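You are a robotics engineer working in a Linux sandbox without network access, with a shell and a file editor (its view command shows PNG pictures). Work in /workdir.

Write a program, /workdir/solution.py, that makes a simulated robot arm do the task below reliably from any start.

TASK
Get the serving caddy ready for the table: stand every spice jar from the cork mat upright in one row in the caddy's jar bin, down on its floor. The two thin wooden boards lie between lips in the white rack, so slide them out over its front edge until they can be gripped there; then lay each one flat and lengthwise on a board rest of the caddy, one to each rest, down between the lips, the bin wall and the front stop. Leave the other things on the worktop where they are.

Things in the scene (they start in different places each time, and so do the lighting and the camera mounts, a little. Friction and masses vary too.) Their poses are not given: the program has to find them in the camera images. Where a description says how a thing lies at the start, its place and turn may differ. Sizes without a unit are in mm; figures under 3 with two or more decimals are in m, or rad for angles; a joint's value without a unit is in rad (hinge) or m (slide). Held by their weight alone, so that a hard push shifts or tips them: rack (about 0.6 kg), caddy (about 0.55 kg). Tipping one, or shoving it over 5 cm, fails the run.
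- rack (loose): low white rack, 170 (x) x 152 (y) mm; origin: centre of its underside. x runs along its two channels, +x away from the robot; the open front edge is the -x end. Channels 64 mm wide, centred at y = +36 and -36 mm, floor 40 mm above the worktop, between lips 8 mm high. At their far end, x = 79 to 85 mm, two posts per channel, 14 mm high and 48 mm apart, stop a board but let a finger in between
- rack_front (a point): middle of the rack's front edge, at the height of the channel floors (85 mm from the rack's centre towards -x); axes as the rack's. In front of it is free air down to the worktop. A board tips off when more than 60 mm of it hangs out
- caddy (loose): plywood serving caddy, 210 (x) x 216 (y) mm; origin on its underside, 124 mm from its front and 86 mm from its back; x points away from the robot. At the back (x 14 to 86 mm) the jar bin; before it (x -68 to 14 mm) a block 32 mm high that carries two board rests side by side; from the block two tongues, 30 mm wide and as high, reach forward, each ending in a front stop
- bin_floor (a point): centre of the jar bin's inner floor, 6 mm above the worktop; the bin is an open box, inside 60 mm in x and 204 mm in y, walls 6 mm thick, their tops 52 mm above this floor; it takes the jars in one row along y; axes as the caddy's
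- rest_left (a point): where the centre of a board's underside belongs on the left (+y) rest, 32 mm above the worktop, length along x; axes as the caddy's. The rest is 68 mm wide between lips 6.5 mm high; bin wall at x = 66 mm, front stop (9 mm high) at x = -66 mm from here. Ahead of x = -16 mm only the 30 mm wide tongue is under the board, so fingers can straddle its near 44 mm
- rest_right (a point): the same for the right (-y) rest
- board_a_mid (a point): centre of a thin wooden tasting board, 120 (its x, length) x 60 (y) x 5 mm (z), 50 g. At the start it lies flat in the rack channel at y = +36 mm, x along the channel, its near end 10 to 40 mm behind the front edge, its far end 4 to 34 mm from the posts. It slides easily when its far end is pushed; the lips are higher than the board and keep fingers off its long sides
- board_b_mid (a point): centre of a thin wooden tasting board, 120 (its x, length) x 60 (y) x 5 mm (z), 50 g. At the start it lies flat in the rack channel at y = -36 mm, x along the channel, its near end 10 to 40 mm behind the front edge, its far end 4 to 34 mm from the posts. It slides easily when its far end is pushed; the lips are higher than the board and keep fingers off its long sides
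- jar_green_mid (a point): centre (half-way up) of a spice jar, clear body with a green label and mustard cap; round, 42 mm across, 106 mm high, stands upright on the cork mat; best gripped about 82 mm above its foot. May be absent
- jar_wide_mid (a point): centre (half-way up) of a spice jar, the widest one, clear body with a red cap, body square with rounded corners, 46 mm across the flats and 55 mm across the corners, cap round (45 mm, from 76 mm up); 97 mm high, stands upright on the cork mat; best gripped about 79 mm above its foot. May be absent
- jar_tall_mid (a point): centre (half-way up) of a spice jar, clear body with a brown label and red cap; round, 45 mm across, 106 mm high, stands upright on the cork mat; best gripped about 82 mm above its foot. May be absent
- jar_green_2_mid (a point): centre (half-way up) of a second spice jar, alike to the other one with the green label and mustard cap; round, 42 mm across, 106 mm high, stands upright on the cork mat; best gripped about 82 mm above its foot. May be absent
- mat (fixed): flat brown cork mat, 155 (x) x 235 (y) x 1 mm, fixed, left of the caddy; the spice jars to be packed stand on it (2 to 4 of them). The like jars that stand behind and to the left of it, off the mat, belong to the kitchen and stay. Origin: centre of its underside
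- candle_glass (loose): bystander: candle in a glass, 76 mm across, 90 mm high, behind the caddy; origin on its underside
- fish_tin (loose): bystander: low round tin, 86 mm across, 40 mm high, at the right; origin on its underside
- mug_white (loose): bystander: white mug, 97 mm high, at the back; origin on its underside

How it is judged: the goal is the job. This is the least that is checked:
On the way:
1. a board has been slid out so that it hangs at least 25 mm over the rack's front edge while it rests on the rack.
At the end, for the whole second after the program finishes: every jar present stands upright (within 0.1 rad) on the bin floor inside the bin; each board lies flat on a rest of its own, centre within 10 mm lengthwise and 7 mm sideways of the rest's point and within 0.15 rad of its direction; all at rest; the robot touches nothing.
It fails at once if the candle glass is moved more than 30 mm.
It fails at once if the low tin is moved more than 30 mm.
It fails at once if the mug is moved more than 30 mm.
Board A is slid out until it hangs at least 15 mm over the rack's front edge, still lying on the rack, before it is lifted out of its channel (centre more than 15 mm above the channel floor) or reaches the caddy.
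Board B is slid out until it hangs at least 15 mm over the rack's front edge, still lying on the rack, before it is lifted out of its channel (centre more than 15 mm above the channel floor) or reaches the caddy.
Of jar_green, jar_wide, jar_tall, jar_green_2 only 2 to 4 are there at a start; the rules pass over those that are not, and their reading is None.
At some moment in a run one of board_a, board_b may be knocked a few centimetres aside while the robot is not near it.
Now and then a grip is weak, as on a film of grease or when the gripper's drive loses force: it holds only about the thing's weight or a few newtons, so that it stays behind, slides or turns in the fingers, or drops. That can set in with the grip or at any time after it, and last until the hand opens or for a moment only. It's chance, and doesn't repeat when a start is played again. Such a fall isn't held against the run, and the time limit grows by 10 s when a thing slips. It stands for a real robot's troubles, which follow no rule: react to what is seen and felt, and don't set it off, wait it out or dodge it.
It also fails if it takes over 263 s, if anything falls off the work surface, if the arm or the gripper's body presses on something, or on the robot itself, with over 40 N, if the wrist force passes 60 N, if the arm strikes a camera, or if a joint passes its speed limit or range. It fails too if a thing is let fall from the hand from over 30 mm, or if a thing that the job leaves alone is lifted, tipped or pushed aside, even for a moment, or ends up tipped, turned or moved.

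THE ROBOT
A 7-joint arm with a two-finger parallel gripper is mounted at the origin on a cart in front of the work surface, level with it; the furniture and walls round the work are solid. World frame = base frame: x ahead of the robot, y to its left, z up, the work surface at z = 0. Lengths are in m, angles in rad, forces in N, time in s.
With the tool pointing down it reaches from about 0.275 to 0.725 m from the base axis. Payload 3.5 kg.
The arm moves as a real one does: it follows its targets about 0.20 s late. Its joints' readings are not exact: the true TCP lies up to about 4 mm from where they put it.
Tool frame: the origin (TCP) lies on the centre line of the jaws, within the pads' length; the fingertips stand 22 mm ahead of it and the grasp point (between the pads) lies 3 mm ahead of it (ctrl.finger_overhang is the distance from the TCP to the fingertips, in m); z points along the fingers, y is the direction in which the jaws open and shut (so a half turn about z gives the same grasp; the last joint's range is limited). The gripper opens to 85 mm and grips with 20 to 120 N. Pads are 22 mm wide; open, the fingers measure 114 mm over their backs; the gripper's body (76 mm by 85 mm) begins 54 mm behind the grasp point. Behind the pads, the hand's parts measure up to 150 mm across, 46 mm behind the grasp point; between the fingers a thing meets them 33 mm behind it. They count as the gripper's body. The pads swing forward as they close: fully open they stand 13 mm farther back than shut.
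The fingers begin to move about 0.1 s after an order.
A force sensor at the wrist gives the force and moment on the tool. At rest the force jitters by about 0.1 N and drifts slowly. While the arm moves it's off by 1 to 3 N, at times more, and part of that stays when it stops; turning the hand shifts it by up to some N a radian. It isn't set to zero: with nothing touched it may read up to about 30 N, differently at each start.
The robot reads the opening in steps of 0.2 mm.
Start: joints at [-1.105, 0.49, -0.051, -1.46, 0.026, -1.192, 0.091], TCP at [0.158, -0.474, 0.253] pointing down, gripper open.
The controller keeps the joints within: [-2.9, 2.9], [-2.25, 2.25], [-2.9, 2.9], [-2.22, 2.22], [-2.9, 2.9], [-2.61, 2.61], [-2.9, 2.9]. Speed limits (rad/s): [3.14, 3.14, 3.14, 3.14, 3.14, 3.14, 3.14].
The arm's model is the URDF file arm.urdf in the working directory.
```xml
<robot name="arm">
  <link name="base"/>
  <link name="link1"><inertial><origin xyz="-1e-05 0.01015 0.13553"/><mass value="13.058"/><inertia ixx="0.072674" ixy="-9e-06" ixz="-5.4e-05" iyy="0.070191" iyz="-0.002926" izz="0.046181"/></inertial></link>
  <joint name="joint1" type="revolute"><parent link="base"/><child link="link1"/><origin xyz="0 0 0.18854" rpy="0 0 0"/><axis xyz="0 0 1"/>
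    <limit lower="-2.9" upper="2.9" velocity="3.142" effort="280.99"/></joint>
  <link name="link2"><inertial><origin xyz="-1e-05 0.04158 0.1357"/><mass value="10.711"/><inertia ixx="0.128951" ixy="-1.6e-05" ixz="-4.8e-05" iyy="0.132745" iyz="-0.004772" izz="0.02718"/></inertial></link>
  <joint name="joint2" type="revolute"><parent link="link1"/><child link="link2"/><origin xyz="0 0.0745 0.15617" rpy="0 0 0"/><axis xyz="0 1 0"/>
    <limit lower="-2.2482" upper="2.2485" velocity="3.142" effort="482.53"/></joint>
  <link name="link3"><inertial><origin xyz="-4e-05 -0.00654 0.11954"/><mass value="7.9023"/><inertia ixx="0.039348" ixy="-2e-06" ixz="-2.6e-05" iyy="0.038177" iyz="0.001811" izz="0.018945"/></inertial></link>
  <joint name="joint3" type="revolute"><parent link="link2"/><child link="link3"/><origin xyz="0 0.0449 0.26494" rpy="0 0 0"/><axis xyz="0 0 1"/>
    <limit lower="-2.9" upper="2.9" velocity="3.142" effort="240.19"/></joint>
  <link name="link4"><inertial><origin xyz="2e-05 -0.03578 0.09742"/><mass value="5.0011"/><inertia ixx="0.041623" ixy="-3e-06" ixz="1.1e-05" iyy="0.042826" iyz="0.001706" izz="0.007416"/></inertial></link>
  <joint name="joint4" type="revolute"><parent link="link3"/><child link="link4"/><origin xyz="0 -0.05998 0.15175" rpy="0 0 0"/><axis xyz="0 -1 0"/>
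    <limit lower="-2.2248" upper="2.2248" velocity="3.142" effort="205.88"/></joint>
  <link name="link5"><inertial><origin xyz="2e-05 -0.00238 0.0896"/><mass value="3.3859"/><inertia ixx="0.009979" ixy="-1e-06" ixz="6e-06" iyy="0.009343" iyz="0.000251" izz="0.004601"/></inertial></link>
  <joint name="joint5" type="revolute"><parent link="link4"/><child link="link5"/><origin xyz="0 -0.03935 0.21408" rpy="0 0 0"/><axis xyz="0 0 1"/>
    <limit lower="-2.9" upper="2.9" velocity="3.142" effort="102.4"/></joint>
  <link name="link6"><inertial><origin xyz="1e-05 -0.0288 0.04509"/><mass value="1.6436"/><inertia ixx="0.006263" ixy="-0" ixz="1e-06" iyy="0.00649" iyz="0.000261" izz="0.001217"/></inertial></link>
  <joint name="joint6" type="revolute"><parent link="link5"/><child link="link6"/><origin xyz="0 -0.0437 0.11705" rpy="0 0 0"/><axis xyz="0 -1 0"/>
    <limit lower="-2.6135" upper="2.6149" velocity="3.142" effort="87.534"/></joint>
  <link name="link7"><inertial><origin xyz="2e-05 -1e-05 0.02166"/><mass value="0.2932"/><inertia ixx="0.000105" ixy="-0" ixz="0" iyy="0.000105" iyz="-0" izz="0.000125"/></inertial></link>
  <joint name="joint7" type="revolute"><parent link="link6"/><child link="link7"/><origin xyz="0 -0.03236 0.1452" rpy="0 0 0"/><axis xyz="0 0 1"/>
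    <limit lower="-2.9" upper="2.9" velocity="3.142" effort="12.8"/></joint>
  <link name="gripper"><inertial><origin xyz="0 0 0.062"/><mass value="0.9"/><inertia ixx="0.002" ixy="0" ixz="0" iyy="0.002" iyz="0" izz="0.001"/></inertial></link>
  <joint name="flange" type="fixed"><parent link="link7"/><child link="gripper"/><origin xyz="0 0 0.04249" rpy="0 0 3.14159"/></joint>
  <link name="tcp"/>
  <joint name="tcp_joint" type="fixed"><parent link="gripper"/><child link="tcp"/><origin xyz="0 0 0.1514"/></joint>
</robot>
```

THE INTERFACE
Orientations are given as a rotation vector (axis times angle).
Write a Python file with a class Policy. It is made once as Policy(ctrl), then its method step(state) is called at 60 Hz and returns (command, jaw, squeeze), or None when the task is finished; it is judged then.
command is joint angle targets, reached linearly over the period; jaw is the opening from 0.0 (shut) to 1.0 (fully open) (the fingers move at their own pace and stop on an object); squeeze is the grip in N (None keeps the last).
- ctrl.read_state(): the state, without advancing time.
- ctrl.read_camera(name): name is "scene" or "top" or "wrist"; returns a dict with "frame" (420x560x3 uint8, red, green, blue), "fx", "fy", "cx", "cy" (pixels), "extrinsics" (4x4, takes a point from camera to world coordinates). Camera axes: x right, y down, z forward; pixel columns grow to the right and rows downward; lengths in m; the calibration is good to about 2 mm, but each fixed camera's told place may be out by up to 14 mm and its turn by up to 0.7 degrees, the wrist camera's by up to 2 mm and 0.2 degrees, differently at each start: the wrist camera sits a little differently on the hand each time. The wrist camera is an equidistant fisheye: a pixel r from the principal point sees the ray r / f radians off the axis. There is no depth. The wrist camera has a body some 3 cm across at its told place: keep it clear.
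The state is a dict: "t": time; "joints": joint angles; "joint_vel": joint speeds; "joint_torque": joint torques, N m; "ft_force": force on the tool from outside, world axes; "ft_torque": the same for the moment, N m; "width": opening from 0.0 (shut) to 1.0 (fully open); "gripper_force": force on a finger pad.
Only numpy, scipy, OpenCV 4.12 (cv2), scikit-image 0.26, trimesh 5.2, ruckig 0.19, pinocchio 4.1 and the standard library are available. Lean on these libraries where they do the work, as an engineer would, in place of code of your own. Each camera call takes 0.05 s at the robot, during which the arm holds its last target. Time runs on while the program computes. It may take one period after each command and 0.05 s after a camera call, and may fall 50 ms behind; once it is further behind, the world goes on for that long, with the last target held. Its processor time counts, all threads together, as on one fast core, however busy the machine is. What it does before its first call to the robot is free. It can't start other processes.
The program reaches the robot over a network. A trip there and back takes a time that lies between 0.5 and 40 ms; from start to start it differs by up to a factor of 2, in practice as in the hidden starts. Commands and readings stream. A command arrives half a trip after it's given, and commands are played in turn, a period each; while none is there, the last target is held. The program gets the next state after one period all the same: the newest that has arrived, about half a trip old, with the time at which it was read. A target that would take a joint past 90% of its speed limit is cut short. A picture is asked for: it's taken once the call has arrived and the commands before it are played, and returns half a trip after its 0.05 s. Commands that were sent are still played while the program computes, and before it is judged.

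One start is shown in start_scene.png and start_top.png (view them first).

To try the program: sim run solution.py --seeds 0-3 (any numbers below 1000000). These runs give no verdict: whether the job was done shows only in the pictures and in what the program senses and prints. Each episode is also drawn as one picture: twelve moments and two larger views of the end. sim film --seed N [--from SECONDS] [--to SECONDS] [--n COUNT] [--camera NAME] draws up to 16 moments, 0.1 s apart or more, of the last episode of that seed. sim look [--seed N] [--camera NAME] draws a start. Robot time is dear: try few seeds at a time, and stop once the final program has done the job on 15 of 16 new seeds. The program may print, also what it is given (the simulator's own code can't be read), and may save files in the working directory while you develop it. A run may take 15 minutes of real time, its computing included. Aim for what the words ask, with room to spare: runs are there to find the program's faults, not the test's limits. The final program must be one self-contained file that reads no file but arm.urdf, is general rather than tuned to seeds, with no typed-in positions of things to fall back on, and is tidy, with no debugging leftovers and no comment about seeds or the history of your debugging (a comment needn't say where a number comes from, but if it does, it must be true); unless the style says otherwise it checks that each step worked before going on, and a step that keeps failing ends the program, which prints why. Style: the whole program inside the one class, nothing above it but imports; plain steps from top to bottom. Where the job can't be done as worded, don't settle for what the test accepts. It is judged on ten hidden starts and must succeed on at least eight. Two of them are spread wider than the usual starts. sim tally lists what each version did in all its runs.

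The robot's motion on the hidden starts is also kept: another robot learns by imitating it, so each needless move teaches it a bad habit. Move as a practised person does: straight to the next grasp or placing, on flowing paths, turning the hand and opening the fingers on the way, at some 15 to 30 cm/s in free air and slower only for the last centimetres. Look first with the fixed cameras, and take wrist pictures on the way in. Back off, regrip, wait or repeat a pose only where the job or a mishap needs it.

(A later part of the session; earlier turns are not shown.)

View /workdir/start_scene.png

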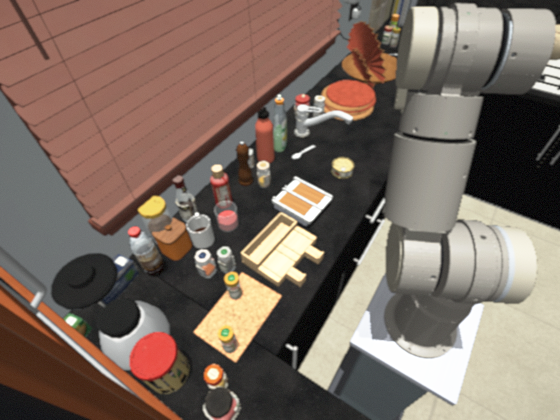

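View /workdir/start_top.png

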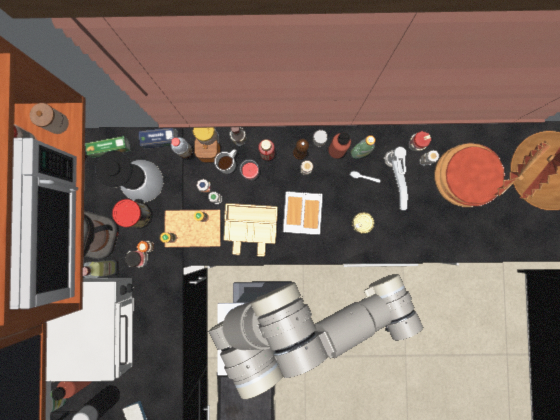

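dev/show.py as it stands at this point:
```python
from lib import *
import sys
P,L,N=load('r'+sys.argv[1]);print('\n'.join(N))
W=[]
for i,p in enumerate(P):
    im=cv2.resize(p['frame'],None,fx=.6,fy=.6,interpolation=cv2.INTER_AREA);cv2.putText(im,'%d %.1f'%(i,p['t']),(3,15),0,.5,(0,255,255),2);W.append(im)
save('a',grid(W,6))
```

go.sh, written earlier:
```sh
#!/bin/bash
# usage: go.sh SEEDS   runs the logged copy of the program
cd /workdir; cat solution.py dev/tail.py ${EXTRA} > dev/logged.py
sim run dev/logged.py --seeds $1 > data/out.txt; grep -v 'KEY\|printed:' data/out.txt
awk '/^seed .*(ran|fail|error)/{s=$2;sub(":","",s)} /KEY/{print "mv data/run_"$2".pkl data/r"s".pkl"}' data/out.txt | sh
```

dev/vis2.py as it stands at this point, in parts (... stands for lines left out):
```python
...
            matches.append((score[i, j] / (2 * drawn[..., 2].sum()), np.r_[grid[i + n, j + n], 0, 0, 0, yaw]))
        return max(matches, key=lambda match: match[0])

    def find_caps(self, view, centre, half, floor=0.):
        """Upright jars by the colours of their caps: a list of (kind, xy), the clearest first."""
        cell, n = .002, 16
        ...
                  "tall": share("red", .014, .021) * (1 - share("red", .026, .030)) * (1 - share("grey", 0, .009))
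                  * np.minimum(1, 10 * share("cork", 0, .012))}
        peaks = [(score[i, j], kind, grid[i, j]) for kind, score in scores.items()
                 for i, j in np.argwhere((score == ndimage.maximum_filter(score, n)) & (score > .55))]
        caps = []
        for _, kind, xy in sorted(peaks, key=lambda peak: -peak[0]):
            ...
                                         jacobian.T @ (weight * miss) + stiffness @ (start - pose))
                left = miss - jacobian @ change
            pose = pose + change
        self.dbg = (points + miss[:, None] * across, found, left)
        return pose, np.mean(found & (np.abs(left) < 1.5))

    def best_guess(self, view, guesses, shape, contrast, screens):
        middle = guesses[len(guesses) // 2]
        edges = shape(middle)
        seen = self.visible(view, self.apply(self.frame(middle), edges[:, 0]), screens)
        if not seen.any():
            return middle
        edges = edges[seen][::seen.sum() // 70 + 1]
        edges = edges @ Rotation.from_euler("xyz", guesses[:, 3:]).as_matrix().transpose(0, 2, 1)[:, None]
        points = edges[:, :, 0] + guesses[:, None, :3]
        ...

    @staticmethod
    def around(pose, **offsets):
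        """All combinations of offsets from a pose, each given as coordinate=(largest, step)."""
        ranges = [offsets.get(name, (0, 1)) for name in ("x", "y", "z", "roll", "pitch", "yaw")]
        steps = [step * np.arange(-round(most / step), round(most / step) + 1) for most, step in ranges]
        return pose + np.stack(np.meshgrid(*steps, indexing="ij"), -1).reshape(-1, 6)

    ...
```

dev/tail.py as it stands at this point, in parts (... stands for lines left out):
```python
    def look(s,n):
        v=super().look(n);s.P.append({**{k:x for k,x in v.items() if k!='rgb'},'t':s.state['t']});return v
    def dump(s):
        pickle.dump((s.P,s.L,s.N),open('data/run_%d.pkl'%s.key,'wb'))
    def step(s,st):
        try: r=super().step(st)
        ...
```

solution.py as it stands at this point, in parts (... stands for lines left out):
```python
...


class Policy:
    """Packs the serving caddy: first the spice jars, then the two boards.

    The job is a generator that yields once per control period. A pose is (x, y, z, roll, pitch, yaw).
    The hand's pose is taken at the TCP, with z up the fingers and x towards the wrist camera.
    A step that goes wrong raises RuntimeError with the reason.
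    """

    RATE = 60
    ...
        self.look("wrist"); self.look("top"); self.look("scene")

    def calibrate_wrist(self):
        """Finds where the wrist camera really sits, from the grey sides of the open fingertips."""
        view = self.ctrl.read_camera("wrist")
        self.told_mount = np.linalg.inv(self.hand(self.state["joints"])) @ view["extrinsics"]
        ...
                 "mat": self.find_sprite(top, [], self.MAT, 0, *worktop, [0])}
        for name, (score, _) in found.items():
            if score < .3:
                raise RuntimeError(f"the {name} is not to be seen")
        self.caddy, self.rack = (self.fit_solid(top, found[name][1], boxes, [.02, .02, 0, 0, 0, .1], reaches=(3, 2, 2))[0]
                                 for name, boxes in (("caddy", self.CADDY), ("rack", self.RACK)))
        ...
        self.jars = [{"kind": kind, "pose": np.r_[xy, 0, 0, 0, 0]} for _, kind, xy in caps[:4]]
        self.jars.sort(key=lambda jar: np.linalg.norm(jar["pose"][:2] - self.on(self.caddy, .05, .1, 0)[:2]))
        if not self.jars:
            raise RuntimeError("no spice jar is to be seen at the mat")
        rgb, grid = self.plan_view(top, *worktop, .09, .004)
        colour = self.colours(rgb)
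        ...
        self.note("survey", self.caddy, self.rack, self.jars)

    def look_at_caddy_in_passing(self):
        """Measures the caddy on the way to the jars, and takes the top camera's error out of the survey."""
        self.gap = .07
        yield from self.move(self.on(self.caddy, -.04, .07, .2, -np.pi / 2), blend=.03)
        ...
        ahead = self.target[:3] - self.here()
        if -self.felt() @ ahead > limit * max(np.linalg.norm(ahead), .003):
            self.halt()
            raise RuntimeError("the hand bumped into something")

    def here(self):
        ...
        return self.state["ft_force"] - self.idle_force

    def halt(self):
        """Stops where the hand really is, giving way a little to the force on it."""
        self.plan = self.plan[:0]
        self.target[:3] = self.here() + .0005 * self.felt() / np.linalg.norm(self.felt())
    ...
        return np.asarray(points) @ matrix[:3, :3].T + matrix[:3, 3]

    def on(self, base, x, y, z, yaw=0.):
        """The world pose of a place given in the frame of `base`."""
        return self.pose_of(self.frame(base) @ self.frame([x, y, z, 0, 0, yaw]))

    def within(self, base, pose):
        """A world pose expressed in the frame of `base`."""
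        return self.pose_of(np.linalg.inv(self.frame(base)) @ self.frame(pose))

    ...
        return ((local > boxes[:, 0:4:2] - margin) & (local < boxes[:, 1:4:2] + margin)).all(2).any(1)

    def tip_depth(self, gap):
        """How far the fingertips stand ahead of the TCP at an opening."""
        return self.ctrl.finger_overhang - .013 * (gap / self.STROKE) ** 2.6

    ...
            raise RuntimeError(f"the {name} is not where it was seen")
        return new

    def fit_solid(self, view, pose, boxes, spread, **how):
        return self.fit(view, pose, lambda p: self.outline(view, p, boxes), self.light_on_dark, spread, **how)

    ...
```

```bash
cd /workdir; cat > dev/main.txt <<'E'
from itertools import product

import cv2
import numpy as np
import pinocchio as pin
from scipy import ndimage
from scipy.spatial import KDTree
from scipy.spatial.transform import Rotation


class Policy:
    """Packs the serving caddy: first the spice jars, then the two boards.

    The job is a generator that yields once per control period. A pose is (x, y, z, roll, pitch, yaw).
    A jar is posed at its foot, a board at its centre, the hand at the TCP with z up the fingers and
    x towards the wrist camera. A step that goes wrong raises RuntimeError and is tried again.
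    """

    RATE = 60
    STROKE = .085
    TRIES = 7
    REACH = (.52, 0), (.33, .66)  # centre and half size of the searched area

    # Solids are rows of boxes (x0, x1, y0, y1, z0, z1) in the thing's own frame.
    CADDY = np.array([[14, 86, -108, 108, 0, 58], [-68, 14, -108, 108, 0, 32],
                      [-124, -68, 37, 67, 0, 32], [-124, -68, -67, -37, 0, 32],
                      [-124, -118, 37, 67, 32, 41], [-124, -118, -67, -37, 32, 41]]) / 1000
    CADDY_LIPS = np.array([[-68, 14, y, y + 5, 32, 38.5] for y in (-91, -18, 13, 86)]) / 1000
    BIN_FLOOR = np.array([[20, 80, -102, 102, 0, 6]]) / 1000
    RACK = np.array([[-85, 85, -76, 76, 32, 40], [-85, 85, 68, 76, 40, 48],
                     [-85, 85, -76, -68, 40, 48], [-85, 85, -4, 4, 40, 48]]) / 1000
    RACK_POSTS = np.array([[79, 85, y0, y1, 40, 54] for y0, y1 in ((-68, -60), (-12, 12), (60, 68))]) / 1000
    BOARD = np.array([[-60, 60, -30, 30, -2.5, 2.5]]) / 1000
    MAT = np.array([[-77.5, 77.5, -117.5, 117.5, 0, 1]]) / 1000

    # The skirt is the side of the cap; "skirt" is the height of its lower rim.
    JARS = {"green": dict(width=.042, height=.106, grip=.083, cap_radius=.02, skirt=.0864, skirt_radius=.0205,
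                          cap_colours=("mustard",), skirt_colour="deep mustard"),
            "tall": dict(width=.045, height=.106, grip=.083, cap_radius=.0215, skirt=.0854, skirt_radius=.022,
                         cap_colours=("red",), skirt_colour="deep red"),
            "wide": dict(width=.046, height=.097, grip=.079, cap_radius=.0222, skirt=.076, skirt_radius=.0225,
                         cap_colours=("red", "pink"), skirt_colour="deep red")}

    # Lowest and highest (hue, saturation, value) of each colour class.
    COLOURS = {"mustard": ((30, .48, .15), (64, 1, 2)), "deep mustard": ((34, .58, .15), (64, 1, 2)),
               "red": ((-12, .45, .12), (17, 1, 2)), "deep red": ((-12, .55, .12), (13, 1, 2)),
               "pink": ((-8, .14, .2), (23, .5, 2)), "green": ((70, .15, .15), (170, 1, 2)),
               "cork": ((20, .3, .2), (50, .65, 2)), "warm": ((15, .36, .2), (50, 1, 2)),
               "board": ((14, .48, .2), (38, .8, 2)), "grey": ((-60, 0, .2), (300, .3, 2)),
               "bright": ((-60, 0, .42), (300, 1, 2))}

    def __init__(self, ctrl):
        self.ctrl = ctrl
        self.model = pin.buildModelFromUrdf("arm.urdf")
        self.data = self.model.createData()
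        self.tcp = self.model.getFrameId("tcp")
        self.state = ctrl.read_state()
        self.joints = self.state["joints"].copy()
        self.target = self.here()
        self.plan = np.zeros((0, 6))  # steps still to be added to the target, one row per period
        self.gap, self.squeeze = self.STROKE, 20
        self.idle_force = self.state["ft_force"].copy()
        self.load = None  # what is known of the thing in the fingers
        self.top_shift = np.zeros(6)
        self.job = self.run()

    def step(self, state):
        self.state = state
        self.idle_force += np.clip(self.felt(), -2, 2) / 30
        try:
            next(self.job)
        except StopIteration:
            return None
        except RuntimeError as why:
            print("Stopped:", why)
            return None
        if len(self.plan):
            self.target, self.plan = self.target + self.plan[0], self.plan[1:]
        self.joints = self.solve(self.target, self.joints)
        return self.joints, self.gap / self.STROKE, self.squeeze

    # ------------------------------------------------------------------ the job

    def run(self):
        self.calibrate_wrist()
        self.survey()
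        yield from self.measure_caddy_in_passing()
        while True:
            if not self.left_to_do():
                yield from self.inspect()
            if not self.left_to_do():
                print("The caddy is ready.")
                return
            thing = self.left_to_do()[0]
            thing["tries"] += 1
            try:
                yield from thing["pack"](thing)
            except RuntimeError as why:
                print(f"{self.state['t']:.1f} s, {thing['name']}: {why}")
                self.brake()
                if thing["tries"] >= self.TRIES:
                    raise RuntimeError(f"the {thing['name']} failed {self.TRIES} times; last: {why}")

    def left_to_do(self):
        return [thing for thing in self.jars + self.boards if not thing["done"]]

    def calibrate_wrist(self):
        """Finds where the wrist camera really sits, from the grey sides of the open fingertips."""
        view = self.ctrl.read_camera("wrist")
        self.told_mount = np.linalg.inv(self.hand(self.state["joints"])) @ view["extrinsics"]
        view.update(name="wrist", rgb=view["frame"].astype(np.float32), extrinsics=self.told_mount)
        lines = []
        for side in (-1, 1):
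            lines += [[(.011, side * .0454, z), (0, 0, 1), (0, -side, 0)] for z in np.linspace(-.006, .025, 32)]
            lines += [[(.011, side * y, -.0085), (0, 1, 0), (0, 0, -1)] for y in np.linspace(.046, .049, 8)]

        def contrast(inner, outer, edges):
            at_tip = edges[:, 1, 1:2] > .5
            return self.any_edge(inner, outer) * (at_tip | (inner[..., 0] > outer[..., 0]))

        shift, share = self.fit(view, np.zeros(6), lambda _: np.array(lines), contrast, [.003] * 3 + [0] * 3)
        self.mount = self.frame(-shift) @ self.told_mount if share > .8 else self.told_mount

    def survey(self):
        """Finds the caddy, the rack, the jars and the clutter round them with the top camera."""
        top, yaws = self.look("top"), np.arange(-.78, .79, .06)
        lanes = self.BOARD + [[0, 0, y, y, 0, 0] for y in (.036, -.036)]
        found = {"caddy": self.find_sprite(top, self.CADDY, [], .04, yaws),
                 "rack": self.find_sprite(top, self.RACK[:1], lanes, .045, yaws),
                 "mat": self.find_sprite(top, [], self.MAT, 0, [0])}
        for name, (score, _) in found.items():
            if score < .35:
                raise RuntimeError(f"the {name} is not to be seen")
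        self.caddy, self.rack = (
            self.fit_solid(top, found[name][1], boxes, [.02, .02, 0, 0, 0, .1], reaches=(3, 2, 2))[0]
            for name, boxes in (("caddy", self.CADDY), ("rack", self.RACK)))
        self.mat = found["mat"][1]

        # The jars to be packed are told from the kitchen's by their caps; some stand beside the mat's edge.
        fresh = dict(done=False, lost=False, lying=False, tries=0)
        self.jars = [dict(self.JARS[kind], **fresh, kind=kind, name=f"{kind} jar", pack=self.pack_jar,
                          pose=np.r_[xy, 0, 0, 0, 0])
                     for kind, xy in self.find_caps(top, self.mat[:2], (.24, .28), least=.6)
                     if self.covers(self.mat, self.MAT, xy[None], .125).any()][:4]
        if not self.jars:
            raise RuntimeError("no spice jar is to be seen at the mat")
        self.jars.sort(key=lambda jar: self.apart(jar["pose"], self.on(self.caddy, .05, .1, 0)))
        widths = np.array([jar["width"] for jar in self.jars])
        self.space = (.204 - widths.sum()) / (len(widths) + 1)
        for jar, slot in zip(self.jars, np.cumsum(widths + self.space) - widths / 2 - .102):
            jar["slot"] = slot
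        self.boards = [dict(fresh, name=name, pack=self.pack_board, pose=self.on(self.rack, 0, lane, .0425))
                       for name, lane in (("first board", .036), ("second board", -.036))]

        # Clutter is whatever else is bright, except the floor, which runs out of the near side of the area.
        colour, grid = self.plan_view(top, *self.REACH, .09, .004)
        patches = ndimage.label(ndimage.binary_opening(colour("bright") > colour("cork"), np.ones((2, 2))))[0]
        points = grid[(patches > 0) & ~np.isin(patches, patches[0])]
        own = self.covers(self.caddy, self.CADDY, points, .015).any(1)
        own |= self.covers(self.rack, self.RACK, points, .015).any(1)
        own |= KDTree([jar["pose"][:2] for jar in self.jars]).query(points)[0] < .04
        self.clutter = KDTree(points[~own])

    def measure_caddy_in_passing(self):
        """Measures the caddy on the way to the jars, and takes the top camera's error out of the survey."""
        rough = self.caddy
        self.gap = .07
        yield from self.move(self.on(rough, -.04, .07, .2, -np.pi / 2), blend=.04)
        self.caddy = self.measure(self.look("wrist"), "caddy", rough, self.CADDY, .044)
        self.top_shift[:2] = (self.caddy - rough)[:2]
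        self.clutter = KDTree(self.clutter.data + self.top_shift[:2])
        for pose in [self.rack, self.mat] + [thing["pose"] for thing in self.jars + self.boards]:
            pose += self.top_shift

    def inspect(self):
        """Rises clear of the caddy and checks everything in it; what is out of place is to do again."""
        yield from self.rise(.13, .04)
        yield from self.move(self.on(self.caddy, -.03, 0, .2))
        yield from self.settle(.01)
        view = self.look("wrist")
        for jar in self.jars:
            jar["lost"] = not self.see_jar(view, jar, .02)
            jar["done"] = not jar["lost"] and self.in_bin(jar, .102)
        for board in self.boards:
            board["lost"] = not self.see_board(view, board)
            board["done"] = not board["lost"] and self.on_rest(board)
        for thing in self.left_to_do():
            thing["tries"] += 1
            if thing["tries"] >= self.TRIES:
                raise RuntimeError(f"the {thing['name']} keeps being found out of place")

    # ------------------------------------------------------------------ jars

    def pack_jar(self, jar):
        if self.load:
            yield from self.check_load(jar)
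        if not self.load:
            if jar["lost"]:
                yield from self.search(jar, self.spot_jar, self.mat)
                if jar["lying"] and self.put_off(jar):
                    return
            if jar["lying"]:
                yield from self.stand_up(jar)
            if self.in_bin(jar, self.space - .002):
                jar["done"] = True
                return
            yield from self.pick_jar(jar)
        yield from self.place_jar(jar)

    def pick_jar(self, jar):
        top = jar["pose"][2] + jar["height"]
        hover = np.r_[jar["pose"][:2], max(top + .06, .165), 0, 0, self.jar_grip_yaw(jar)]
        yield from self.rise(.165)
        self.gap = jar["width"] + .024
        yield from self.move(hover, blend=.02)
        hover[2] = top + .035
        self.add_stroke(hover, .1)
        yield from self.approach(.025)
        view = self.look("wrist")
        if not self.see_jar(view, jar, .03):
            jar["lost"] = True
            raise RuntimeError("it does not stand where it was seen")

        hover[:2] = jar["pose"][:2]
        if jar["kind"] == "wide":
            hover[5] = self.jar_grip_yaw(jar, self.flats(view, jar))
        yield from self.move(hover, blend=.025)
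        hover[2] = jar["pose"][2] + jar["grip"] + .003
        yield from self.move(hover, speed=.2)
        yield from self.settle(.005)
        jar["pose"][5] = hover[5]
        yield from self.grip(jar, jar["width"], 20)

    def jar_grip_yaw(self, jar, flats=None):
        """The hand's turn that keeps the fingers clear of the neighbours and is nearest to the turn at the bin."""
        xy, at_bin = jar["pose"][:2], self.caddy[5] - np.pi / 2
        others = [other["pose"][:2] + self.circle(.024)[::3, 0, :2] for other in self.jars if other is not jar]
        near = np.vstack([self.clutter.data, *others]) - xy
        near = near[np.linalg.norm(near, axis=1) < .12]
        yaws = at_bin + np.arange(-12, 25) * np.pi / 24 if flats is None else flats + np.arange(-3, 4) * np.pi / 2
        yaws = yaws[(yaws > np.arctan2(xy[1], xy[0]) - 2.6) & (yaws < 1.4)]

        def cost(yaw):
            x, y = np.abs(near @ self.frame([0, 0, 0, 0, 0, yaw])[:2, :2]).T
            clearance = np.hypot(np.maximum(x - .014, 0), np.maximum(y - .05, 0)).min(initial=1)
            return abs(yaw - at_bin) + 200 * max(0, .014 - clearance)

        return min(yaws, key=cost)

    def flats(self, view, jar):
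        """Direction of the wide jar's flat sides. The label on its cap is printed square to them."""
        colour, grid = self.plan_view(view, jar["pose"][:2], (.018, .018), jar["pose"][2] + jar["height"], .0005)
        label = grid[colour("green") > 0] @ (1, 1j)
        return np.angle(((label - label.mean()) ** 4).sum()) / 4 - .22

    def place_jar(self, jar):
        def hand_with_foot_at(height):
            return self.holding(self.on(self.caddy, .05, jar["slot"], height, -np.pi / 2))

        yield from self.rise(hand_with_foot_at(.125)[2], .04)
        yield from self.move(hand_with_foot_at(.125), blend=.02)
        if any(other["done"] and other["slot"] > jar["slot"] for other in self.jars):
            yield from self.approach(.004)
        self.add_stroke(hand_with_foot_at(.07), .15)
        yield from self.approach(.015)
        view = self.look("wrist")
        self.see_load(view, jar)
        self.caddy = self.measure(view, "caddy", self.caddy, self.CADDY)
        yield from self.move(hand_with_foot_at(.07), blend=.025)
        yield from self.set_down(hand_with_foot_at(.006), self.load["doubt"])
        yield from self.release(.012)

        jar["pose"] = self.on(self.caddy, .05, jar["slot"], .006)
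        yield from self.rise(.17, .025)
        yield from self.settle(.055)
        jar["lost"] = not self.see_jar(self.look("wrist"), jar, .02)
        if jar["lost"] or not self.in_bin(jar, self.space - .002):
            raise RuntimeError("it does not stand in its place in the bin")
        jar["done"] = True

    def see_jar(self, view, jar, reach):
        """Measures an upright jar within reach of its last known place."""
        for kind, xy in self.find_caps(view, jar["pose"][:2], [reach + .035] * 2, jar["pose"][2]):
            if kind == jar["kind"] and self.apart(xy, jar["pose"]) < reach:
                guesses = self.around(np.r_[xy, jar["pose"][2], 0, 0, 0], x=(.008, .002), y=(.008, .002))
                pose, share = self.fit_jar(view, guesses, jar, [.01, .01, .002, 0, 0, 0])
                if share > .45 and abs(pose[2] - jar["pose"][2]) < .008:
                    jar["pose"] = pose
                    return True
        return False

    def in_bin(self, jar, off_slot):
        x, y, z = self.within(self.caddy, jar["pose"])[:3]
        return abs(x - .05) < .012 and abs(y) < .085 and abs(y - jar["slot"]) < off_slot and z < .012

    # ------------------------------------------------------------------ boards

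    def pack_board(self, board):
        if self.load:
            yield from self.check_load(board)
        if not self.load:
            if board["lost"]:
                yield from self.search(board, self.spot_board, self.rack)
            if self.on_rest(board):
                board["done"] = True
                return
            if self.way_out(board) > .008:
                yield from self.slide_out(board)
            yield from self.pick_board(board)
        yield from self.place_board(board)

    def way_out(self, board):
        """How far a board on the rack has yet to slide until 44 mm of it hang over the front edge."""
        x, y, z = self.within(self.rack, board["pose"])[:3]
        return x + .069 if abs(x) < .085 and abs(y) < .076 and z > .035 else 0.

    def slide_out(self, board):
        lane = self.within(self.rack, board["pose"])[1]
        yield from self.rise(.165 if self.apart(self.goal(), self.on(self.caddy, .05, 0, 0)) < .12 else .11)
        self.gap = 0.
        yield from self.move(self.on(self.rack, .01, lane, .16), blend=.04)
        self.add_stroke(self.on(self.rack, .03, lane, .12), .15)
        yield from self.approach(.05)
        view = self.look("wrist")
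        self.rack = self.measure(view, "rack", self.rack, self.RACK, .016)
        if not self.see_board(view, board, along=.045):
            board["lost"] = True
            raise RuntimeError("it does not lie where it was seen")
        if self.way_out(board) <= .008:
            return

        start, finish = self.push_line(board)
        yield from self.move(start + (0, 0, .03, 0, 0, 0), blend=.012)
        touched = yield from self.set_down(start)
        floor = self.here()[2] if touched else start[2]
        start[2] = finish[2] = floor + .0018
        self.add_stroke(start, .05)
        yield from self.until(lambda: self.here()[2] > floor + .0002)
        self.add_stroke(finish, .11)
        while len(self.plan) or self.apart(self.here(), finish) > .004:
            self.target[2] += .04 * (floor + .0014 - self.here()[2])
            yield from self.tick(6)
        board["pose"][:2] += finish[:2] - start[:2] + .006 * self.frame(self.rack)[:2, 0]

    def push_line(self, board):
        """Hand poses at both ends of the push. The hand leans back to keep its camera off the bottles behind."""
        back = -(self.way_out(board) + .007) * np.r_[self.frame(self.rack)[:2, 0], 0, 0, 0, 0]
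        options = []
        for offset in (0, -.008, .008, -.018, .018):
            corner = np.r_[self.on(board["pose"], .066, offset, .0025)[:3], 0, 0, self.rack[5]]
            track = self.apply(self.frame(corner), np.mgrid[back[0]:.022:.004, -.009:.01:.003, 0:1].reshape(3, -1).T)
            bite = min(corner[2] - self.ground(track, board).max(), .008)
            start = self.on(corner + (0, 0, -bite, 0, -.25, 0), .011, 0, self.tip_depth(0))
            room = min(self.headroom(start + part * back, 0, board) for part in (0, .5, 1))
            options.append((min(bite, .004) + min(room, .01) / 20 - abs(offset) / 100, bite, start))
        _, bite, start = max(options, key=lambda option: option[0])
        if bite < .0025:
            raise RuntimeError("no finger can get behind it")
        return start, start + back

    def pick_board(self, board):
        def over_grip(height):
            return self.on(board["pose"], station, 0, height)

        station, depth = self.board_grip(board)
        if self.apart(self.goal(), board["pose"]) > .1:
            yield from self.rise(.165)
            yield from self.move(np.r_[over_grip(.06)[:2], .165, 0, 0, board["pose"][5]], blend=.02)
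        yield from self.rise(board["pose"][2] + .055, .015)
        self.gap = .076
        yield from self.move(over_grip(.055), blend=.01)
        self.add_stroke(over_grip(.035), .1)
        yield from self.approach(.02)
        view = self.look("wrist")
        if self.apart(board["pose"], self.rack) < .1:
            self.rack = self.measure(view, "rack", self.rack, self.RACK, .012)
        if not self.see_board(view, board, along=.045):
            board["lost"] = True
            raise RuntimeError("it does not lie where it was seen")
        if self.way_out(board) > .008:
            raise RuntimeError("it has not slid out far enough")

        station, depth = self.board_grip(board)
        yield from self.move(over_grip(.035), blend=.008)
        if depth < .01:
            # The pads swing forward as they close, so feel for the surface and leave them room.
            self.gap = .068
            yield from self.set_down(over_grip(self.tip_depth(.068) - depth), .005)
            yield from self.move(self.here() + (0, 0, self.tip_depth(.058) - self.tip_depth(.068) + .0005, 0, 0, 0))
            yield from self.settle(.001)
        else:
            yield from self.move(over_grip(self.tip_depth(.058) - depth), speed=.15, limit=8)
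            yield from self.settle(.004)
        yield from self.grip(board, .06, 60)

    def board_grip(self, board):
        """Chooses the end to grip and turns the board's pose to make that its -x end.

        Returns the place along the board and how far below its middle the fingertips can reach."""
        options = []
        for turn, station in product((0, np.pi), (-.04, -.03)):
            pose = self.on(board["pose"], 0, 0, 0, turn)
            tips = self.apply(self.frame(pose), list(product(
                station + np.linspace(-.012, .012, 7), (-.044, -.04, -.036, -.032, .032, .036, .04, .044), [0])))
            depth = min((tips[:, 2] - self.ground(tips, board)).min(), .01)
            room = min(self.headroom(self.on(pose, station, 0, .007), .076, board), .005)
            twist = abs(self.wrap(pose[5] - np.arctan2(pose[1], pose[0])))
            if depth > .0008 and twist < 2.7:
                options.append((min(depth, .005) + room / 5 - twist / 500 - station / 100, pose, station, depth))
        if not options:
            raise RuntimeError("the fingers find no room at either end")
        _, board["pose"], station, depth = max(options, key=lambda option: option[0])
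        return station, depth

    def place_board(self, board):
        taken = [self.within(self.caddy, other["pose"])[1] for other in self.boards if other["done"]]
        rest = -.052 if taken and taken[0] > 0 else .052

        def hand_over_rest(height=0., droop=0.):
            """The upright hand's pose when the board, turned about the grip by droop, has its far end in place."""
            x, _, z, _, pitch, _ = self.load["pose"]
            ahead, below = x / np.cos(pitch), -z - x * np.tan(pitch)
            if pitch > .7:
                ahead, below = .04, -z - .04 * np.sin(pitch)
            length = ahead + .06
            return self.on(self.caddy, .008 - length * np.cos(droop), rest,
                           .0345 + below + length * np.sin(droop) + height)

        def droop():
            return max(self.load["pose"][4], 0.)

        def carry(back):
            sag = .1 * np.sin(droop())
            return hand_over_rest(.03 + sag) - back * np.r_[self.frame(self.caddy)[:2, 0], 0, 0, 0, 0]

        yield from self.rise(max(carry(0)[2] + .006, self.load["from"][2] + .028), .01)
        yield from self.settle(.022)
        self.see_load(self.look("wrist"), board)
        yield from self.rise(carry(0)[2], .005)
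        x, y = self.within(self.caddy, self.goal())[:2]
        if x > -.09 and abs(y) > .12:
            beside = self.within(self.caddy, carry(.01))
            yield from self.move(self.on(self.caddy, beside[0], np.clip(y, -.16, .16), beside[2] + .005), blend=.035)
        yield from self.move(carry(.002), blend=.012)
        self.add_stroke(hand_over_rest(.014, droop()), .1)
        yield from self.approach(.012)
        view = self.look("wrist")
        self.see_load(view, board)
        self.caddy = self.measure(view, "caddy", self.caddy, self.CADDY)
        yield from self.move(hand_over_rest(.014, droop()), blend=.003)
        if droop() > .03:
            # A drooping board is laid down far end first, and turns level in a light grip.
            self.squeeze = 20
            for angle in np.arange(droop(), .03, -.2):
                yield from self.move(hand_over_rest(.002, angle), speed=.05, blend=.004)
        yield from self.set_down(hand_over_rest(), self.load["doubt"])
        yield from self.release(.016)

        board["pose"] = self.on(self.caddy, -.052, rest, .0345)
        yield from self.rise(.115, .03)
        yield from self.settle(.055)
        board["lost"] = not self.see_board(self.look("wrist"), board)
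        if board["lost"] or not self.on_rest(board):
            raise RuntimeError("it does not lie flat on its rest")
        board["done"] = True

    def see_board(self, view, board, along=.006):
        """Measures a board near its last known place."""
        guesses = self.around(board["pose"], y=(.009, .003), yaw=(.1, .05))
        slides = np.outer(self.around(np.zeros(6), x=(along, .003))[:, 0], self.frame(board["pose"])[:3, 0])
        guesses = (guesses + np.c_[slides, 0 * slides][:, None]).reshape(-1, 6)
        pose, share = self.fit_board(view, guesses, [.01, .01, .002, .02, .01, .05])
        if np.abs(pose[3:5]).max() < .035:
            pose[3:5] = 0
        if share > .55:
            board["pose"] = pose
        return share > .55

    def on_rest(self, board):
        x, y, z, roll, pitch, yaw = self.within(self.caddy, board["pose"])
        return (abs(x + .052) < .0075 and abs(abs(y) - .052) < .0055 and z < .036
                and max(abs(roll), abs(pitch)) < .05 and abs(np.sin(yaw)) < .09)

    # ------------------------------------------------------------------ mishaps

    def check_load(self, thing):
        """After a slip or a bump: carries on with a firm grip, and puts the thing down from a weak one."""
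        yield from self.until(lambda: not len(self.plan) and self.length(self.here() - self.goal()) < .012)
        place = self.combine(self.here(), self.load["pose"])
        if self.width() > self.load["width"] - .006:
            if thing["lying"]:
                raise RuntimeError("it cannot be stood up")
            self.load["doubt"] = .04
            self.see_load(self.look("wrist"), thing)
            if self.grip_is_firm():
                return
            if "kind" in thing and self.apart(self.here(), self.load["from"]) > .015:
                self.load["watched"] = False
                return
            self.load["watched"] = False
            place = self.combine(self.here(), self.load["pose"])
            level = self.combine(self.here(), self.load["pose"] * (1, 1, 1, 1, 0, 1))
            tips = self.apply(self.frame(self.here()), list(product((-.012, .012), (-.04, .04), [-.018])))
            drop = (tips[:, 2] - self.ground(tips, thing)).min()
            if "kind" in thing:
                drop = min(drop, place[2] - self.ground(place[None], thing)[0])
            else:
                drop = min(drop, self.here()[2] - .01 - self.ground(level[None], thing)[0])
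            yield from self.set_down(self.here() - (0, 0, drop, 0, 0, 0), .006)
            yield from self.release(.016)
        self.load = None
        thing.update(lost=True, pose=np.r_[place[:2], thing["pose"][2:]])

    def search(self, thing, spot, home):
        """Looks for a thing from above: where it was last, then over its home and over the caddy."""
        self.gap = self.STROKE if self.width() < .03 else self.gap
        yield from self.rise(max(self.goal()[2], .17), 0)
        yield from self.settle(.02)
        for place in (None, thing["pose"], home, self.caddy):
            if place is not None:
                self.gap = self.STROKE
                xy = place[:2] - .03 * self.frame(self.goal())[:2, 0]
                yield from self.move(np.r_[xy, .24, 0, 0, self.goal()[5]])
                yield from self.settle(.015)
            if spot(self.look("wrist"), thing):
                thing["lost"] = False
                return
        raise RuntimeError("it is nowhere to be seen")

    def spot_jar(self, view, jar):
        """Looks for a jar all over the picture, standing or lying."""
        centre, others = view["hand"][:2, 3], [other for other in self.jars if other is not jar and not other["lost"]]
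        for floor in (.003, .032):
            for kind, xy in self.find_caps(view, centre, (.25, .25), floor):
                ground = self.ground(xy[None], jar)[0]
                if kind == jar["kind"] and abs(ground - floor) < .01 and all(
                        self.apart(xy, other["pose"]) > .03 for other in others):
                    jar.update(pose=np.r_[xy, ground, 0, 0, 0], lying=False)
                    if self.see_jar(view, jar, .015):
                        return True

        # A lying jar is posed at the middle of its cap, with x from foot to cap.
        radius, fits = jar["width"] / 2, []
        for xy in self.patches(view, jar, jar["skirt_colour"], .035, (2e-4, 25e-4)):
            guess = np.r_[xy, self.ground(xy[None], jar)[0] + radius, 0, 0, 0]
            guesses = self.around(guess, x=(.012, .003), y=(.012, .003), yaw=(np.pi, .07))
            fits.append(self.fit_lying_jar(view, guesses, jar))
        pose, share = max(fits, key=lambda fit: fit[1], default=(None, 0))
        if share > .55:
            jar.update(pose=pose, lying=True)
        return share > .55

    def spot_board(self, view, board):
        """Looks for a board all over the picture, lying level or aslant."""
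        fits = []
        for xy in self.patches(view, board, "board", .025, (25e-4, 200e-4)):
            for height in (.0025, .022, .042):
                eye = view["extrinsics"][:3, 3]
                centre = eye + (np.r_[xy, .025] - eye) * (eye[2] - height) / (eye[2] - .025)
                guesses = self.around(np.r_[centre, 0, 0, 0], x=(.02, .005), y=(.02, .005), yaw=(np.pi / 2, .1))
                pose = self.fit_board(view, guesses, [.01, .01, .01, .1, .1, .1], reaches=(16, 12))[0]
                fits.append(self.fit_board(view, pose, [.02, .02, .02, .3, .3, .2], reaches=(12, 9, 5, 3)))
        pose, share = max(fits, key=lambda fit: fit[1], default=(None, 0))
        if share > .55:
            board["pose"] = pose
        return share > .55

    def patches(self, view, thing, name, height, areas):
        """Middles of the patches of a colour and size that no other known thing explains."""
        cell = .003
        colour, grid = self.plan_view(view, view["hand"][:2, 3], (.27, .27), height, cell)
        mask = ndimage.binary_opening(colour(name), np.ones((2, 2)))
        screens = [self.solid(other) for other in self.jars + self.boards
                   if other is not thing and (other["done"] or "kind" in other and not other["lost"])]
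        if name == "board":
            screens.append((self.mat, self.MAT + (-.005, .005, -.005, .005, 0, height)))
        mask[mask] = self.visible(view, np.c_[grid[mask], np.full(mask.sum(), height)], screens)
        labels, count = ndimage.label(mask)
        patches = [grid[labels == index] for index in range(1, count + 1)]
        return [patch.mean(0) for patch in patches
                if areas[0] < len(patch) * cell ** 2 < areas[1] and self.clutter.query(patch.mean(0))[0] > .02]

    def put_off(self, jar):
        """Leaves a fallen jar until the mat is clear, unless it lies on the caddy."""
        if not any(other is not jar and not (other["done"] or other["lying"]) for other in self.jars):
            return False
        if self.covers(self.caddy, self.CADDY, jar["pose"][None], .01).any():
            return False
        self.jars = [other for other in self.jars if other is not jar] + [jar]
        return True

    def stand_up(self, jar):
        """Lays a fallen jar on a free part of the mat, grips it there at a slant and turns it upright."""
        def hand_at(pose, height=0., pitch=0.):
            return self.on(pose + (0, 0, height, 0, side * pitch, (1 - side) * np.pi / 2), 0, 0, .003)

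        side = 1 if abs(self.wrap(jar["pose"][5] - np.arctan2(*jar["pose"][1::-1]))) < 2 else -1
        yield from self.rise(.165)
        self.gap = jar["width"] + .03
        yield from self.move(hand_at(self.on(jar["pose"], -.02, 0, 0), .14))
        yield from self.settle(.01)
        jar["lost"] = True
        if not self.spot_jar(self.look("wrist"), jar) or not jar["lying"]:
            raise RuntimeError("it does not lie where it was seen")
        grasp = self.on(jar["pose"], -.013, 0, .002)
        tips = self.apply(self.frame(grasp), list(product((-.012, .012), (-.04, -.03, .03, .04), [-.004])))
        if (tips[:, 2] < self.ground(tips, jar)).any() or self.headroom(hand_at(grasp), self.gap, jar) < 0:
            raise RuntimeError("the fingers find no room beside it")
        yield from self.move(hand_at(grasp, .07), blend=.01)
        yield from self.move(hand_at(grasp), speed=.1, limit=8)
        yield from self.settle(.003)
        yield from self.grip(jar, jar["width"], 40, watched=False)

        def room(spot):
            under = self.apply(self.frame(spot), np.mgrid[-.1:.05:.01, -.05:.051:.01, 0:1].reshape(3, -1).T)
            leaning = (hand_at(spot, .003, np.pi / 4), hand_at(spot, .06, -np.pi / 4))
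            return (min(.03, *(self.headroom(hand, .06, jar) for hand in leaning)) - self.ground(under, jar).max()
                    - self.apart(spot, self.on(self.mat, -.05, -.02, 0)) / 100)

        spots = self.around(self.mat + (0, 0, jar["width"] / 2 + .003, 0, 0, 0), x=(.075, .025), y=(.1, .025))
        spots[:, 5] = np.arctan2(spots[:, 1], spots[:, 0]) + np.pi / 2
        spot = max(spots, key=room)
        yield from self.rise(.165)
        yield from self.move(hand_at(spot, .14), blend=.01)
        yield from self.set_down(hand_at(spot), .006)
        yield from self.release(.01)
        jar["pose"] = self.on(spot, .013, 0, 0)
        yield from self.move(hand_at(spot, .004), blend=.002)
        yield from self.move(hand_at(spot, .004, np.pi / 4), speed=.15)
        yield from self.settle(.002)
        yield from self.grip(jar, jar["width"], 40, watched=False)

        standing = jar["height"] - .023 - jar["width"] / 2 - .002
        yield from self.move(hand_at(spot, standing + .03, np.pi / 4), blend=.04)
        yield from self.move(hand_at(spot, standing + .03, -np.pi / 4), speed=.2)
        yield from self.set_down(hand_at(spot, standing, -np.pi / 4), .01)
        yield from self.release(.02)
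        jar.update(pose=np.r_[spot[:2], .001, 0, 0, 0], lying=False, lost=False)
        yield from self.move(self.on(self.goal(), 0, 0, .07), speed=.15, blend=.015)
        yield from self.move(hand_at(spot, .17), blend=.03)

    # ------------------------------------------------------------------ the fingers

    def width(self):
        return self.state["width"] * self.STROKE

    def grip_is_firm(self):
        return self.state["gripper_force"] > .6 * self.squeeze

    def grip(self, thing, width, squeeze, watched=True):
        opening = self.gap
        self.gap, self.squeeze = 0., squeeze
        yield from self.until(lambda: self.grip_is_firm() and self.width() < width + .003
                              or self.width() < width - .006)
        if not (self.grip_is_firm() and width - .006 < self.width() < width + .011):
            self.gap = opening
            yield from self.until(lambda: self.width() > opening - .004)
            raise RuntimeError("the fingers did not get a firm hold")
        pose = self.within(self.here(), thing["pose"]) * (1, 0, 1, 0, 0, 0)
        self.load = {"pose": pose, "first": pose, "from": self.here(), "width": width, "watched": watched,
                     "doubt": .003}

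    def release(self, play):
        self.load, self.gap = None, min(self.width() + play, self.STROKE)
        yield from self.until(lambda: self.width() > self.gap - play / 2)

    def holding(self, pose):
        """The hand's pose that puts the held thing at a pose."""
        return self.pose_of(self.frame(pose) @ np.linalg.inv(self.frame(self.load["pose"])))

    def see_load(self, view, thing):
        """Measures how the thing sits in the fingers: it can have slid down, and turned about the jaw axis."""
        view = dict(view, hand=np.eye(4), extrinsics=self.mount)
        first = self.load["first"]
        if "kind" in thing:
            guesses = self.around(first, x=(.004, .002), z=(.04, .002), pitch=(.2, .05))
            guesses = guesses[guesses[:, 2] < first[2] + .009]
            guesses[:, 0] += guesses[:, 2] * np.sin(guesses[:, 4])
            pose, share = self.fit_jar(view, guesses, thing, [.01, .002, .01, 0, .1, 0])
            if abs(pose[4]) < .045:
                upright = np.r_[pose[0] + thing["height"] * pose[4], pose[1:3], 0, 0, 0]
                pose, share = self.fit_jar(view, upright, thing, [.01, .002, .01, 0, 0, 0])
        else:
            guesses = self.around(first, x=(.006, .003), z=(.012, .004), pitch=(1.5, .06))
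            guesses = guesses[guesses[:, 4] > -.15]
            guesses[:, 2] -= guesses[:, 0] * np.sin(guesses[:, 4])
            guesses[:, 0] *= np.cos(guesses[:, 4])
            pose, share = self.fit_board(view, guesses, [.01, .002, .01, .02, .2, .02])
        if share > .55:
            moved = abs(pose[2] - first[2]) > .003 or abs(pose[4]) > .03
            self.load.update(pose=pose if moved else np.r_[pose[0], first[1:]], doubt=.006 if moved else .003)

    # ------------------------------------------------------------------ moving

    def move(self, goal, speed=.28, blend=0., limit=12.):
        """Strokes to the goal and returns once no more than `blend` of the way is left.

        Strokes that overlap add up, which rounds the corners of the path."""
        self.add_stroke(goal, speed)
        while self.length(self.plan.sum(0)) > blend + 1e-6:
            yield from self.tick(limit)

    def rise(self, height, blend=.025):
        goal = self.goal()
        if goal[2] < height - .001:
            goal[2] = height
            yield from self.move(goal, blend=blend)

    def add_stroke(self, goal, speed):
        change = self.reachable(goal) - self.goal()
        length = self.length(change)
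        ramp = max(.15, min(.42, 1.6 * length ** .5, 3 * speed))
        profile = np.convolve(np.ones(int(length / speed * self.RATE) + 1), np.hanning(int(ramp * self.RATE) + 2))
        self.plan = np.pad(self.plan, ((0, max(0, len(profile) - len(self.plan))), (0, 0)))
        self.plan[:len(profile)] += np.outer(profile / profile.sum(), change)

    def reachable(self, goal):
        """The goal with its turn inside the last joint's range, drawn in where the elbow would straighten."""
        goal = np.array(goal, float)
        bearing = np.arctan2(goal[1], goal[0])
        goal[5] = bearing + self.wrap(goal[5] - bearing)
        wrist = self.on(goal, 0, 0, .339)[:3] - (0, 0, .345)
        excess = 1 - np.sqrt(.739 ** 2 - wrist[2] ** 2) / np.hypot(*wrist[:2])
        goal[:2] -= max(excess, 0) * wrist[:2]
        return goal

    def tick(self, limit=12.):
        """One control period, watching for resistance to the motion and for the grip."""
        yield
        ahead = (self.target - self.here())[:3]
        if -self.felt() @ ahead > limit * max(np.linalg.norm(ahead), .003):
            self.halt()
            raise RuntimeError("the hand bumped into something")
        self.watch_grip()

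    def watch_grip(self):
        if self.load and self.width() < self.load["width"] - .006:
            raise RuntimeError("it left the fingers")
        if self.load and self.load["watched"] and not self.grip_is_firm():
            raise RuntimeError("the grip went weak")

    def set_down(self, goal, doubt=.003):
        """Lowers the hand to the goal, creeping while within `doubt` of it; tells whether it was felt to touch."""
        yield from self.move(goal + (0, 0, doubt, 0, 0, 0), speed=.17, blend=.002, limit=10)
        self.add_stroke(goal - (0, 0, max(doubt, .003), 0, 0, 0), .011)
        for _ in range(len(self.plan) + 15):
            yield
            close = self.here()[2] < goal[2] + doubt + .002
            if self.felt()[2] > (2.5 if close else 8):
                self.halt()
                return True
        return False

    def settle(self, tolerance):
        """The arm runs behind its target; goes on once it is within a tolerance of the goal."""
        for _ in range(2 * self.RATE):
            if np.linalg.norm((self.here() - self.goal())[:3]) < tolerance:
                return
            yield from self.tick()

    def approach(self, distance):
        """Goes on once the hand is nearly over the goal."""
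        for _ in range(2 * self.RATE):
            if self.apart(self.here(), self.goal()) < distance:
                return
            yield from self.tick()

    def until(self, condition):
        for _ in range(self.RATE):
            if condition():
                return
            yield

    def brake(self):
        if len(self.plan):
            self.plan = np.outer(np.linspace(.9, 0, 10), self.plan[0])

    def halt(self):
        """Stops where the hand really is, giving way a little to the force on it."""
        self.plan = self.plan[:0]
        self.target[:3] = self.here()[:3] + .0005 * self.felt() / np.linalg.norm(self.felt())

    def felt(self):
        return self.state["ft_force"] - self.idle_force

    def here(self):
        return self.pose_of(self.hand(self.state["joints"]))

    def goal(self):
        return self.target + self.plan.sum(0)

    def hand(self, joints):
        pin.framesForwardKinematics(self.model, self.data, joints)
        return self.data.oMf[self.tcp].homogeneous * (1, -1, -1, 1)

    def solve(self, pose, joints):
        """Damped least-squares inverse kinematics that keeps the upper arm untwisted."""
        wanted = self.frame(pose)
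        for _ in range(3):
            now = self.hand(joints)
            error = np.r_[wanted[:3, 3] - now[:3, 3], .1 * pin.log3(wanted[:3, :3] @ now[:3, :3].T), -1e-4 * joints[2]]
            jacobian = pin.computeFrameJacobian(self.model, self.data, joints, self.tcp, pin.LOCAL_WORLD_ALIGNED)
            jacobian = np.vstack([jacobian[:3], .1 * jacobian[3:], .01 * np.eye(7)[2]])
            joints = joints + np.linalg.solve(jacobian.T @ jacobian + 1e-5 * np.eye(7), jacobian.T @ error)
        return np.clip(joints, self.model.lowerPositionLimit + .04, self.model.upperPositionLimit - .04)

    # ------------------------------------------------------------------ geometry

    @staticmethod
    def frame(pose):
        return pin.SE3(pin.rpy.rpyToMatrix(*pose[3:]), np.array(pose[:3], float)).homogeneous

    @staticmethod
    def pose_of(matrix):
        return np.r_[matrix[:3, 3], pin.rpy.matrixToRpy(matrix[:3, :3].copy())]

    @staticmethod
    def apply(matrix, points):
        return np.asarray(points) @ matrix[:3, :3].T + matrix[:3, 3]

    def combine(self, base, pose):
        return self.pose_of(self.frame(base) @ self.frame(pose))

    def on(self, base, x, y, z, yaw=0.):
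        """The world pose of a place given in the frame of `base`."""
        return self.combine(base, [x, y, z, 0, 0, yaw])

    def within(self, base, pose):
        """A world pose expressed in the frame of `base`."""
        return self.pose_of(np.linalg.inv(self.frame(base)) @ self.frame(pose))

    @staticmethod
    def apart(a, b):
        return np.hypot(a[0] - b[0], a[1] - b[1])

    @staticmethod
    def wrap(angle):
        return (angle + np.pi) % (2 * np.pi) - np.pi

    def length(self, change):
        """Size of a change of pose, a turn counting as 0.18 m per radian."""
        return max(np.linalg.norm(change[:3]), .18 * np.linalg.norm(change[3:]))

    def tip_depth(self, gap):
        """How far the fingertips stand ahead of the TCP at an opening."""
        return self.ctrl.finger_overhang - .013 * (gap / self.STROKE) ** 2.6

    def solid(self, thing):
        """A jar or a board as (pose, boxes)."""
        if "kind" not in thing:
            return thing["pose"], self.BOARD
        r, height = thing["width"] / 2, thing["height"]
        box = [.01 - height, .01, -r, r, -r, r] if thing["lying"] else [-r, r, -r, r, 0, height]
        return thing["pose"], np.array([box])

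    def covers(self, pose, boxes, points, margin=0.):
        """For each point and box, whether the point lies over the box's footprint."""
        local = ((points[:, :2] - pose[:2]) @ self.frame(pose)[:2, :2])[:, None]
        return ((local > boxes[:, 0:4:2] - margin) & (local < boxes[:, 1:4:2] + margin)).all(2)

    def ground(self, points, without):
        """Height of the highest known surface under each point, leaving one thing out."""
        def tops(pose, boxes):
            return (self.covers(pose, boxes, points) * (pose[2] + boxes[:, 5])).max(1)

        caddy = tops(self.caddy, np.vstack([self.CADDY, self.CADDY_LIPS]))
        caddy = np.where(tops(self.caddy, self.BIN_FLOOR) > 0, tops(self.caddy, self.BIN_FLOOR), caddy)
        things = [tops(*self.solid(thing)) for thing in self.jars + self.boards
                  if thing is not without and not thing["lost"]]
        return np.max([caddy, tops(self.rack, np.vstack([self.RACK, self.RACK_POSTS])), *things], 0)

    def headroom(self, hand, gap, without):
        """Least height of the hand's linkage, body and camera over what lies beneath."""
        wide = .066 + .11 * gap
        probes = [*product((-.022, .022), np.linspace(-wide, wide, 9), [.038]),
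                  *product((-.042, .042), (-.045, 0, .045), [.05]),
                  *product((.055, .072, .09), (-.007, .011, .029), [.103])]
        points = self.apply(self.frame(hand), probes)
        clutter = .12 * (self.clutter.query(points[:, :2])[0] < .008)
        return (points[:, 2] - np.maximum(self.ground(points, without), clutter)).min()

E
python - <<'E'
s=open('/workdir/dev/see.txt').read()
def R(a,b):
    global s
    assert a in s,a
    s=s.replace(a,b)
R("def find_caps(self, view, centre, half, floor=0.):","def find_caps(self, view, centre, half, floor=0., least=.5):")
R("(score > .55)","(score > least)")
R("        self.dbg = (points + miss[:, None] * across, found, left)\n","")
R("        middle = guesses[len(guesses) // 2]\n        edges = shape(middle)\n        seen = self.visible(view, self.apply(self.frame(middle), edges[:, 0]), screens)\n        if not seen.any():\n            return middle\n","        edges = shape(guesses[0])\n        seen = self.visible(view, self.apply(self.frame(guesses[0]), edges[:, 0]), screens)\n        if not seen.any():\n            return guesses[0]\n")
R('''each given as coordinate=(largest, step)."""''','''each given as coordinate=(largest, step); the pose is first."""''')
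R("steps = [step * np.arange(-round(most / step), round(most / step) + 1) for most, step in ranges]","steps = [np.fft.ifftshift(step * np.arange(-round(most / step), round(most / step) + 1))\n                 for most, step in ranges]")
R('''    def fit_solid(self''','''    def measure(self, view, name, pose, boxes, off=.004):
        """Measures the caddy or the rack, which may be some way off its last known place."""
        screens = [self.solid(board) for board in self.boards if board["done"] or self.way_out(board) < .02]
        if self.load and self.load["width"] > .05:
            screens.append((self.combine(self.pose_of(view["hand"]), self.load["pose"]), self.BOARD))
        guesses = self.around(pose, x=(off, .004), y=(off, .004), yaw=(.12 if name == "rack" else 0, .04))
        pose, share = self.fit_solid(view, guesses, boxes, [.01, .01, .003, 0, 0, .03], screens=screens)
        if share < .4:
            raise RuntimeError(f"the {name} is not where it was seen")
        return pose

    def fit_solid(self''')
s+='''
    def fit_lying_jar(self, view, guesses, jar):
        """Fits a lying jar by its two sides and the upper halves of its cap's rims."""
        radius = jar["skirt_radius"]
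        rims = np.vstack([self.circle(radius, x) for x in (-.01, .01)])[..., [2, 0, 1]]
        rims = rims[rims[:, 2, 2] > .4][::2]
        rims[:, 2] = np.sign(rims[:, 0, :1]) * (1, 0, 0)

        def shape(pose):
            across = np.cross((1, 0, 0), self.eye(view, pose))
            across /= np.linalg.norm(across)
            return np.vstack([rims, [[(x, 0, 0) + side * radius * across, (1, 0, 0), side * across]
                                     for x in np.arange(.02 - jar["height"], .008, .003) for side in (-1, 1)]])

        def contrast(inner, outer, _):
            return self.any_edge(inner, outer)

        return self.fit(view, guesses, shape, contrast, [.01, .01, .002, 0, 0, .1])
'''
open('/workdir/solution.py','w').write(open('/workdir/dev/main.txt').read()+s)
E
cat > dev/tail.py <<'E'


import pickle, time, sys
np.set_printoptions(precision=4,suppress=True,linewidth=200)
Base=Policy
class Policy(Base):
    def __init__(s,ctrl):
        s.L=[];s.P=[];s.N=[]
        super().__init__(ctrl)
        s.key=int(abs(s.state['ft_force'][0])*1e6);print('KEY',s.key)
    def note(s,*w):
        s.N.append('%.2f #%d '%(s.state['t'],len(s.P)-1)+' '.join(str(round(float(x),4)) if isinstance(x,float) else str(x) for x in w))
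    def look(s,n):
        v=super().look(n);s.P.append({**{k:x for k,x in v.items() if k!='rgb'},'t':s.state['t']});return v
    def fit(s,view,g,*a,**k):
        t=time.process_time();r=super().fit(view,g,*a,**k);f=sys._getframe
        s.note('fit',f(1).f_code.co_name,f(2).f_code.co_name,r[0],'d',(r[0]-np.atleast_2d(g)[0])[[0,1,2,5]],'share %.2f'%r[1],'%dms'%((time.process_time()-t)*1e3));return r
    def set_down(s,goal,doubt=.003):
        r=yield from super().set_down(goal,doubt);s.note('touch',r,s.here()[2]-goal[2],doubt);return r
    def grip(s,thing,*a,**k):
        yield from super().grip(thing,*a,**k);s.note('grip',thing['name'],s.width(),s.load['pose'])
    def on_rest(s,b):
        r=super().on_rest(b);s.note('on_rest',r,s.within(s.caddy,b['pose']));return r
    def in_bin(s,j,o):
        r=super().in_bin(j,o);s.note('in_bin',r,s.within(s.caddy,j['pose'])[:3]-(.05,j['slot'],.006));return r
    def brake(s):
        s.note('BRAKE');super().brake()
    def dump(s):
        pickle.dump((s.P,s.L,s.N),open('data/run_%d.pkl'%s.key,'wb'))
    def step(s,st):
        try: r=super().step(st)
        except Exception:
            s.dump();raise
        s.L.append(np.r_[st['t'],s.target,s.hand(st['joints'])[:3,3],st['ft_force'],st['ft_torque'],st['width']*85,st['gripper_force'],s.gap*1000,st['joints']])
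        if r is None or np.linalg.norm(s.felt())>45 and s.state['t']>getattr(s,'td',0): s.dump();s.td=s.state['t']+1
        return r
E
time dev/go.sh 2; python dev/show.py 2
```

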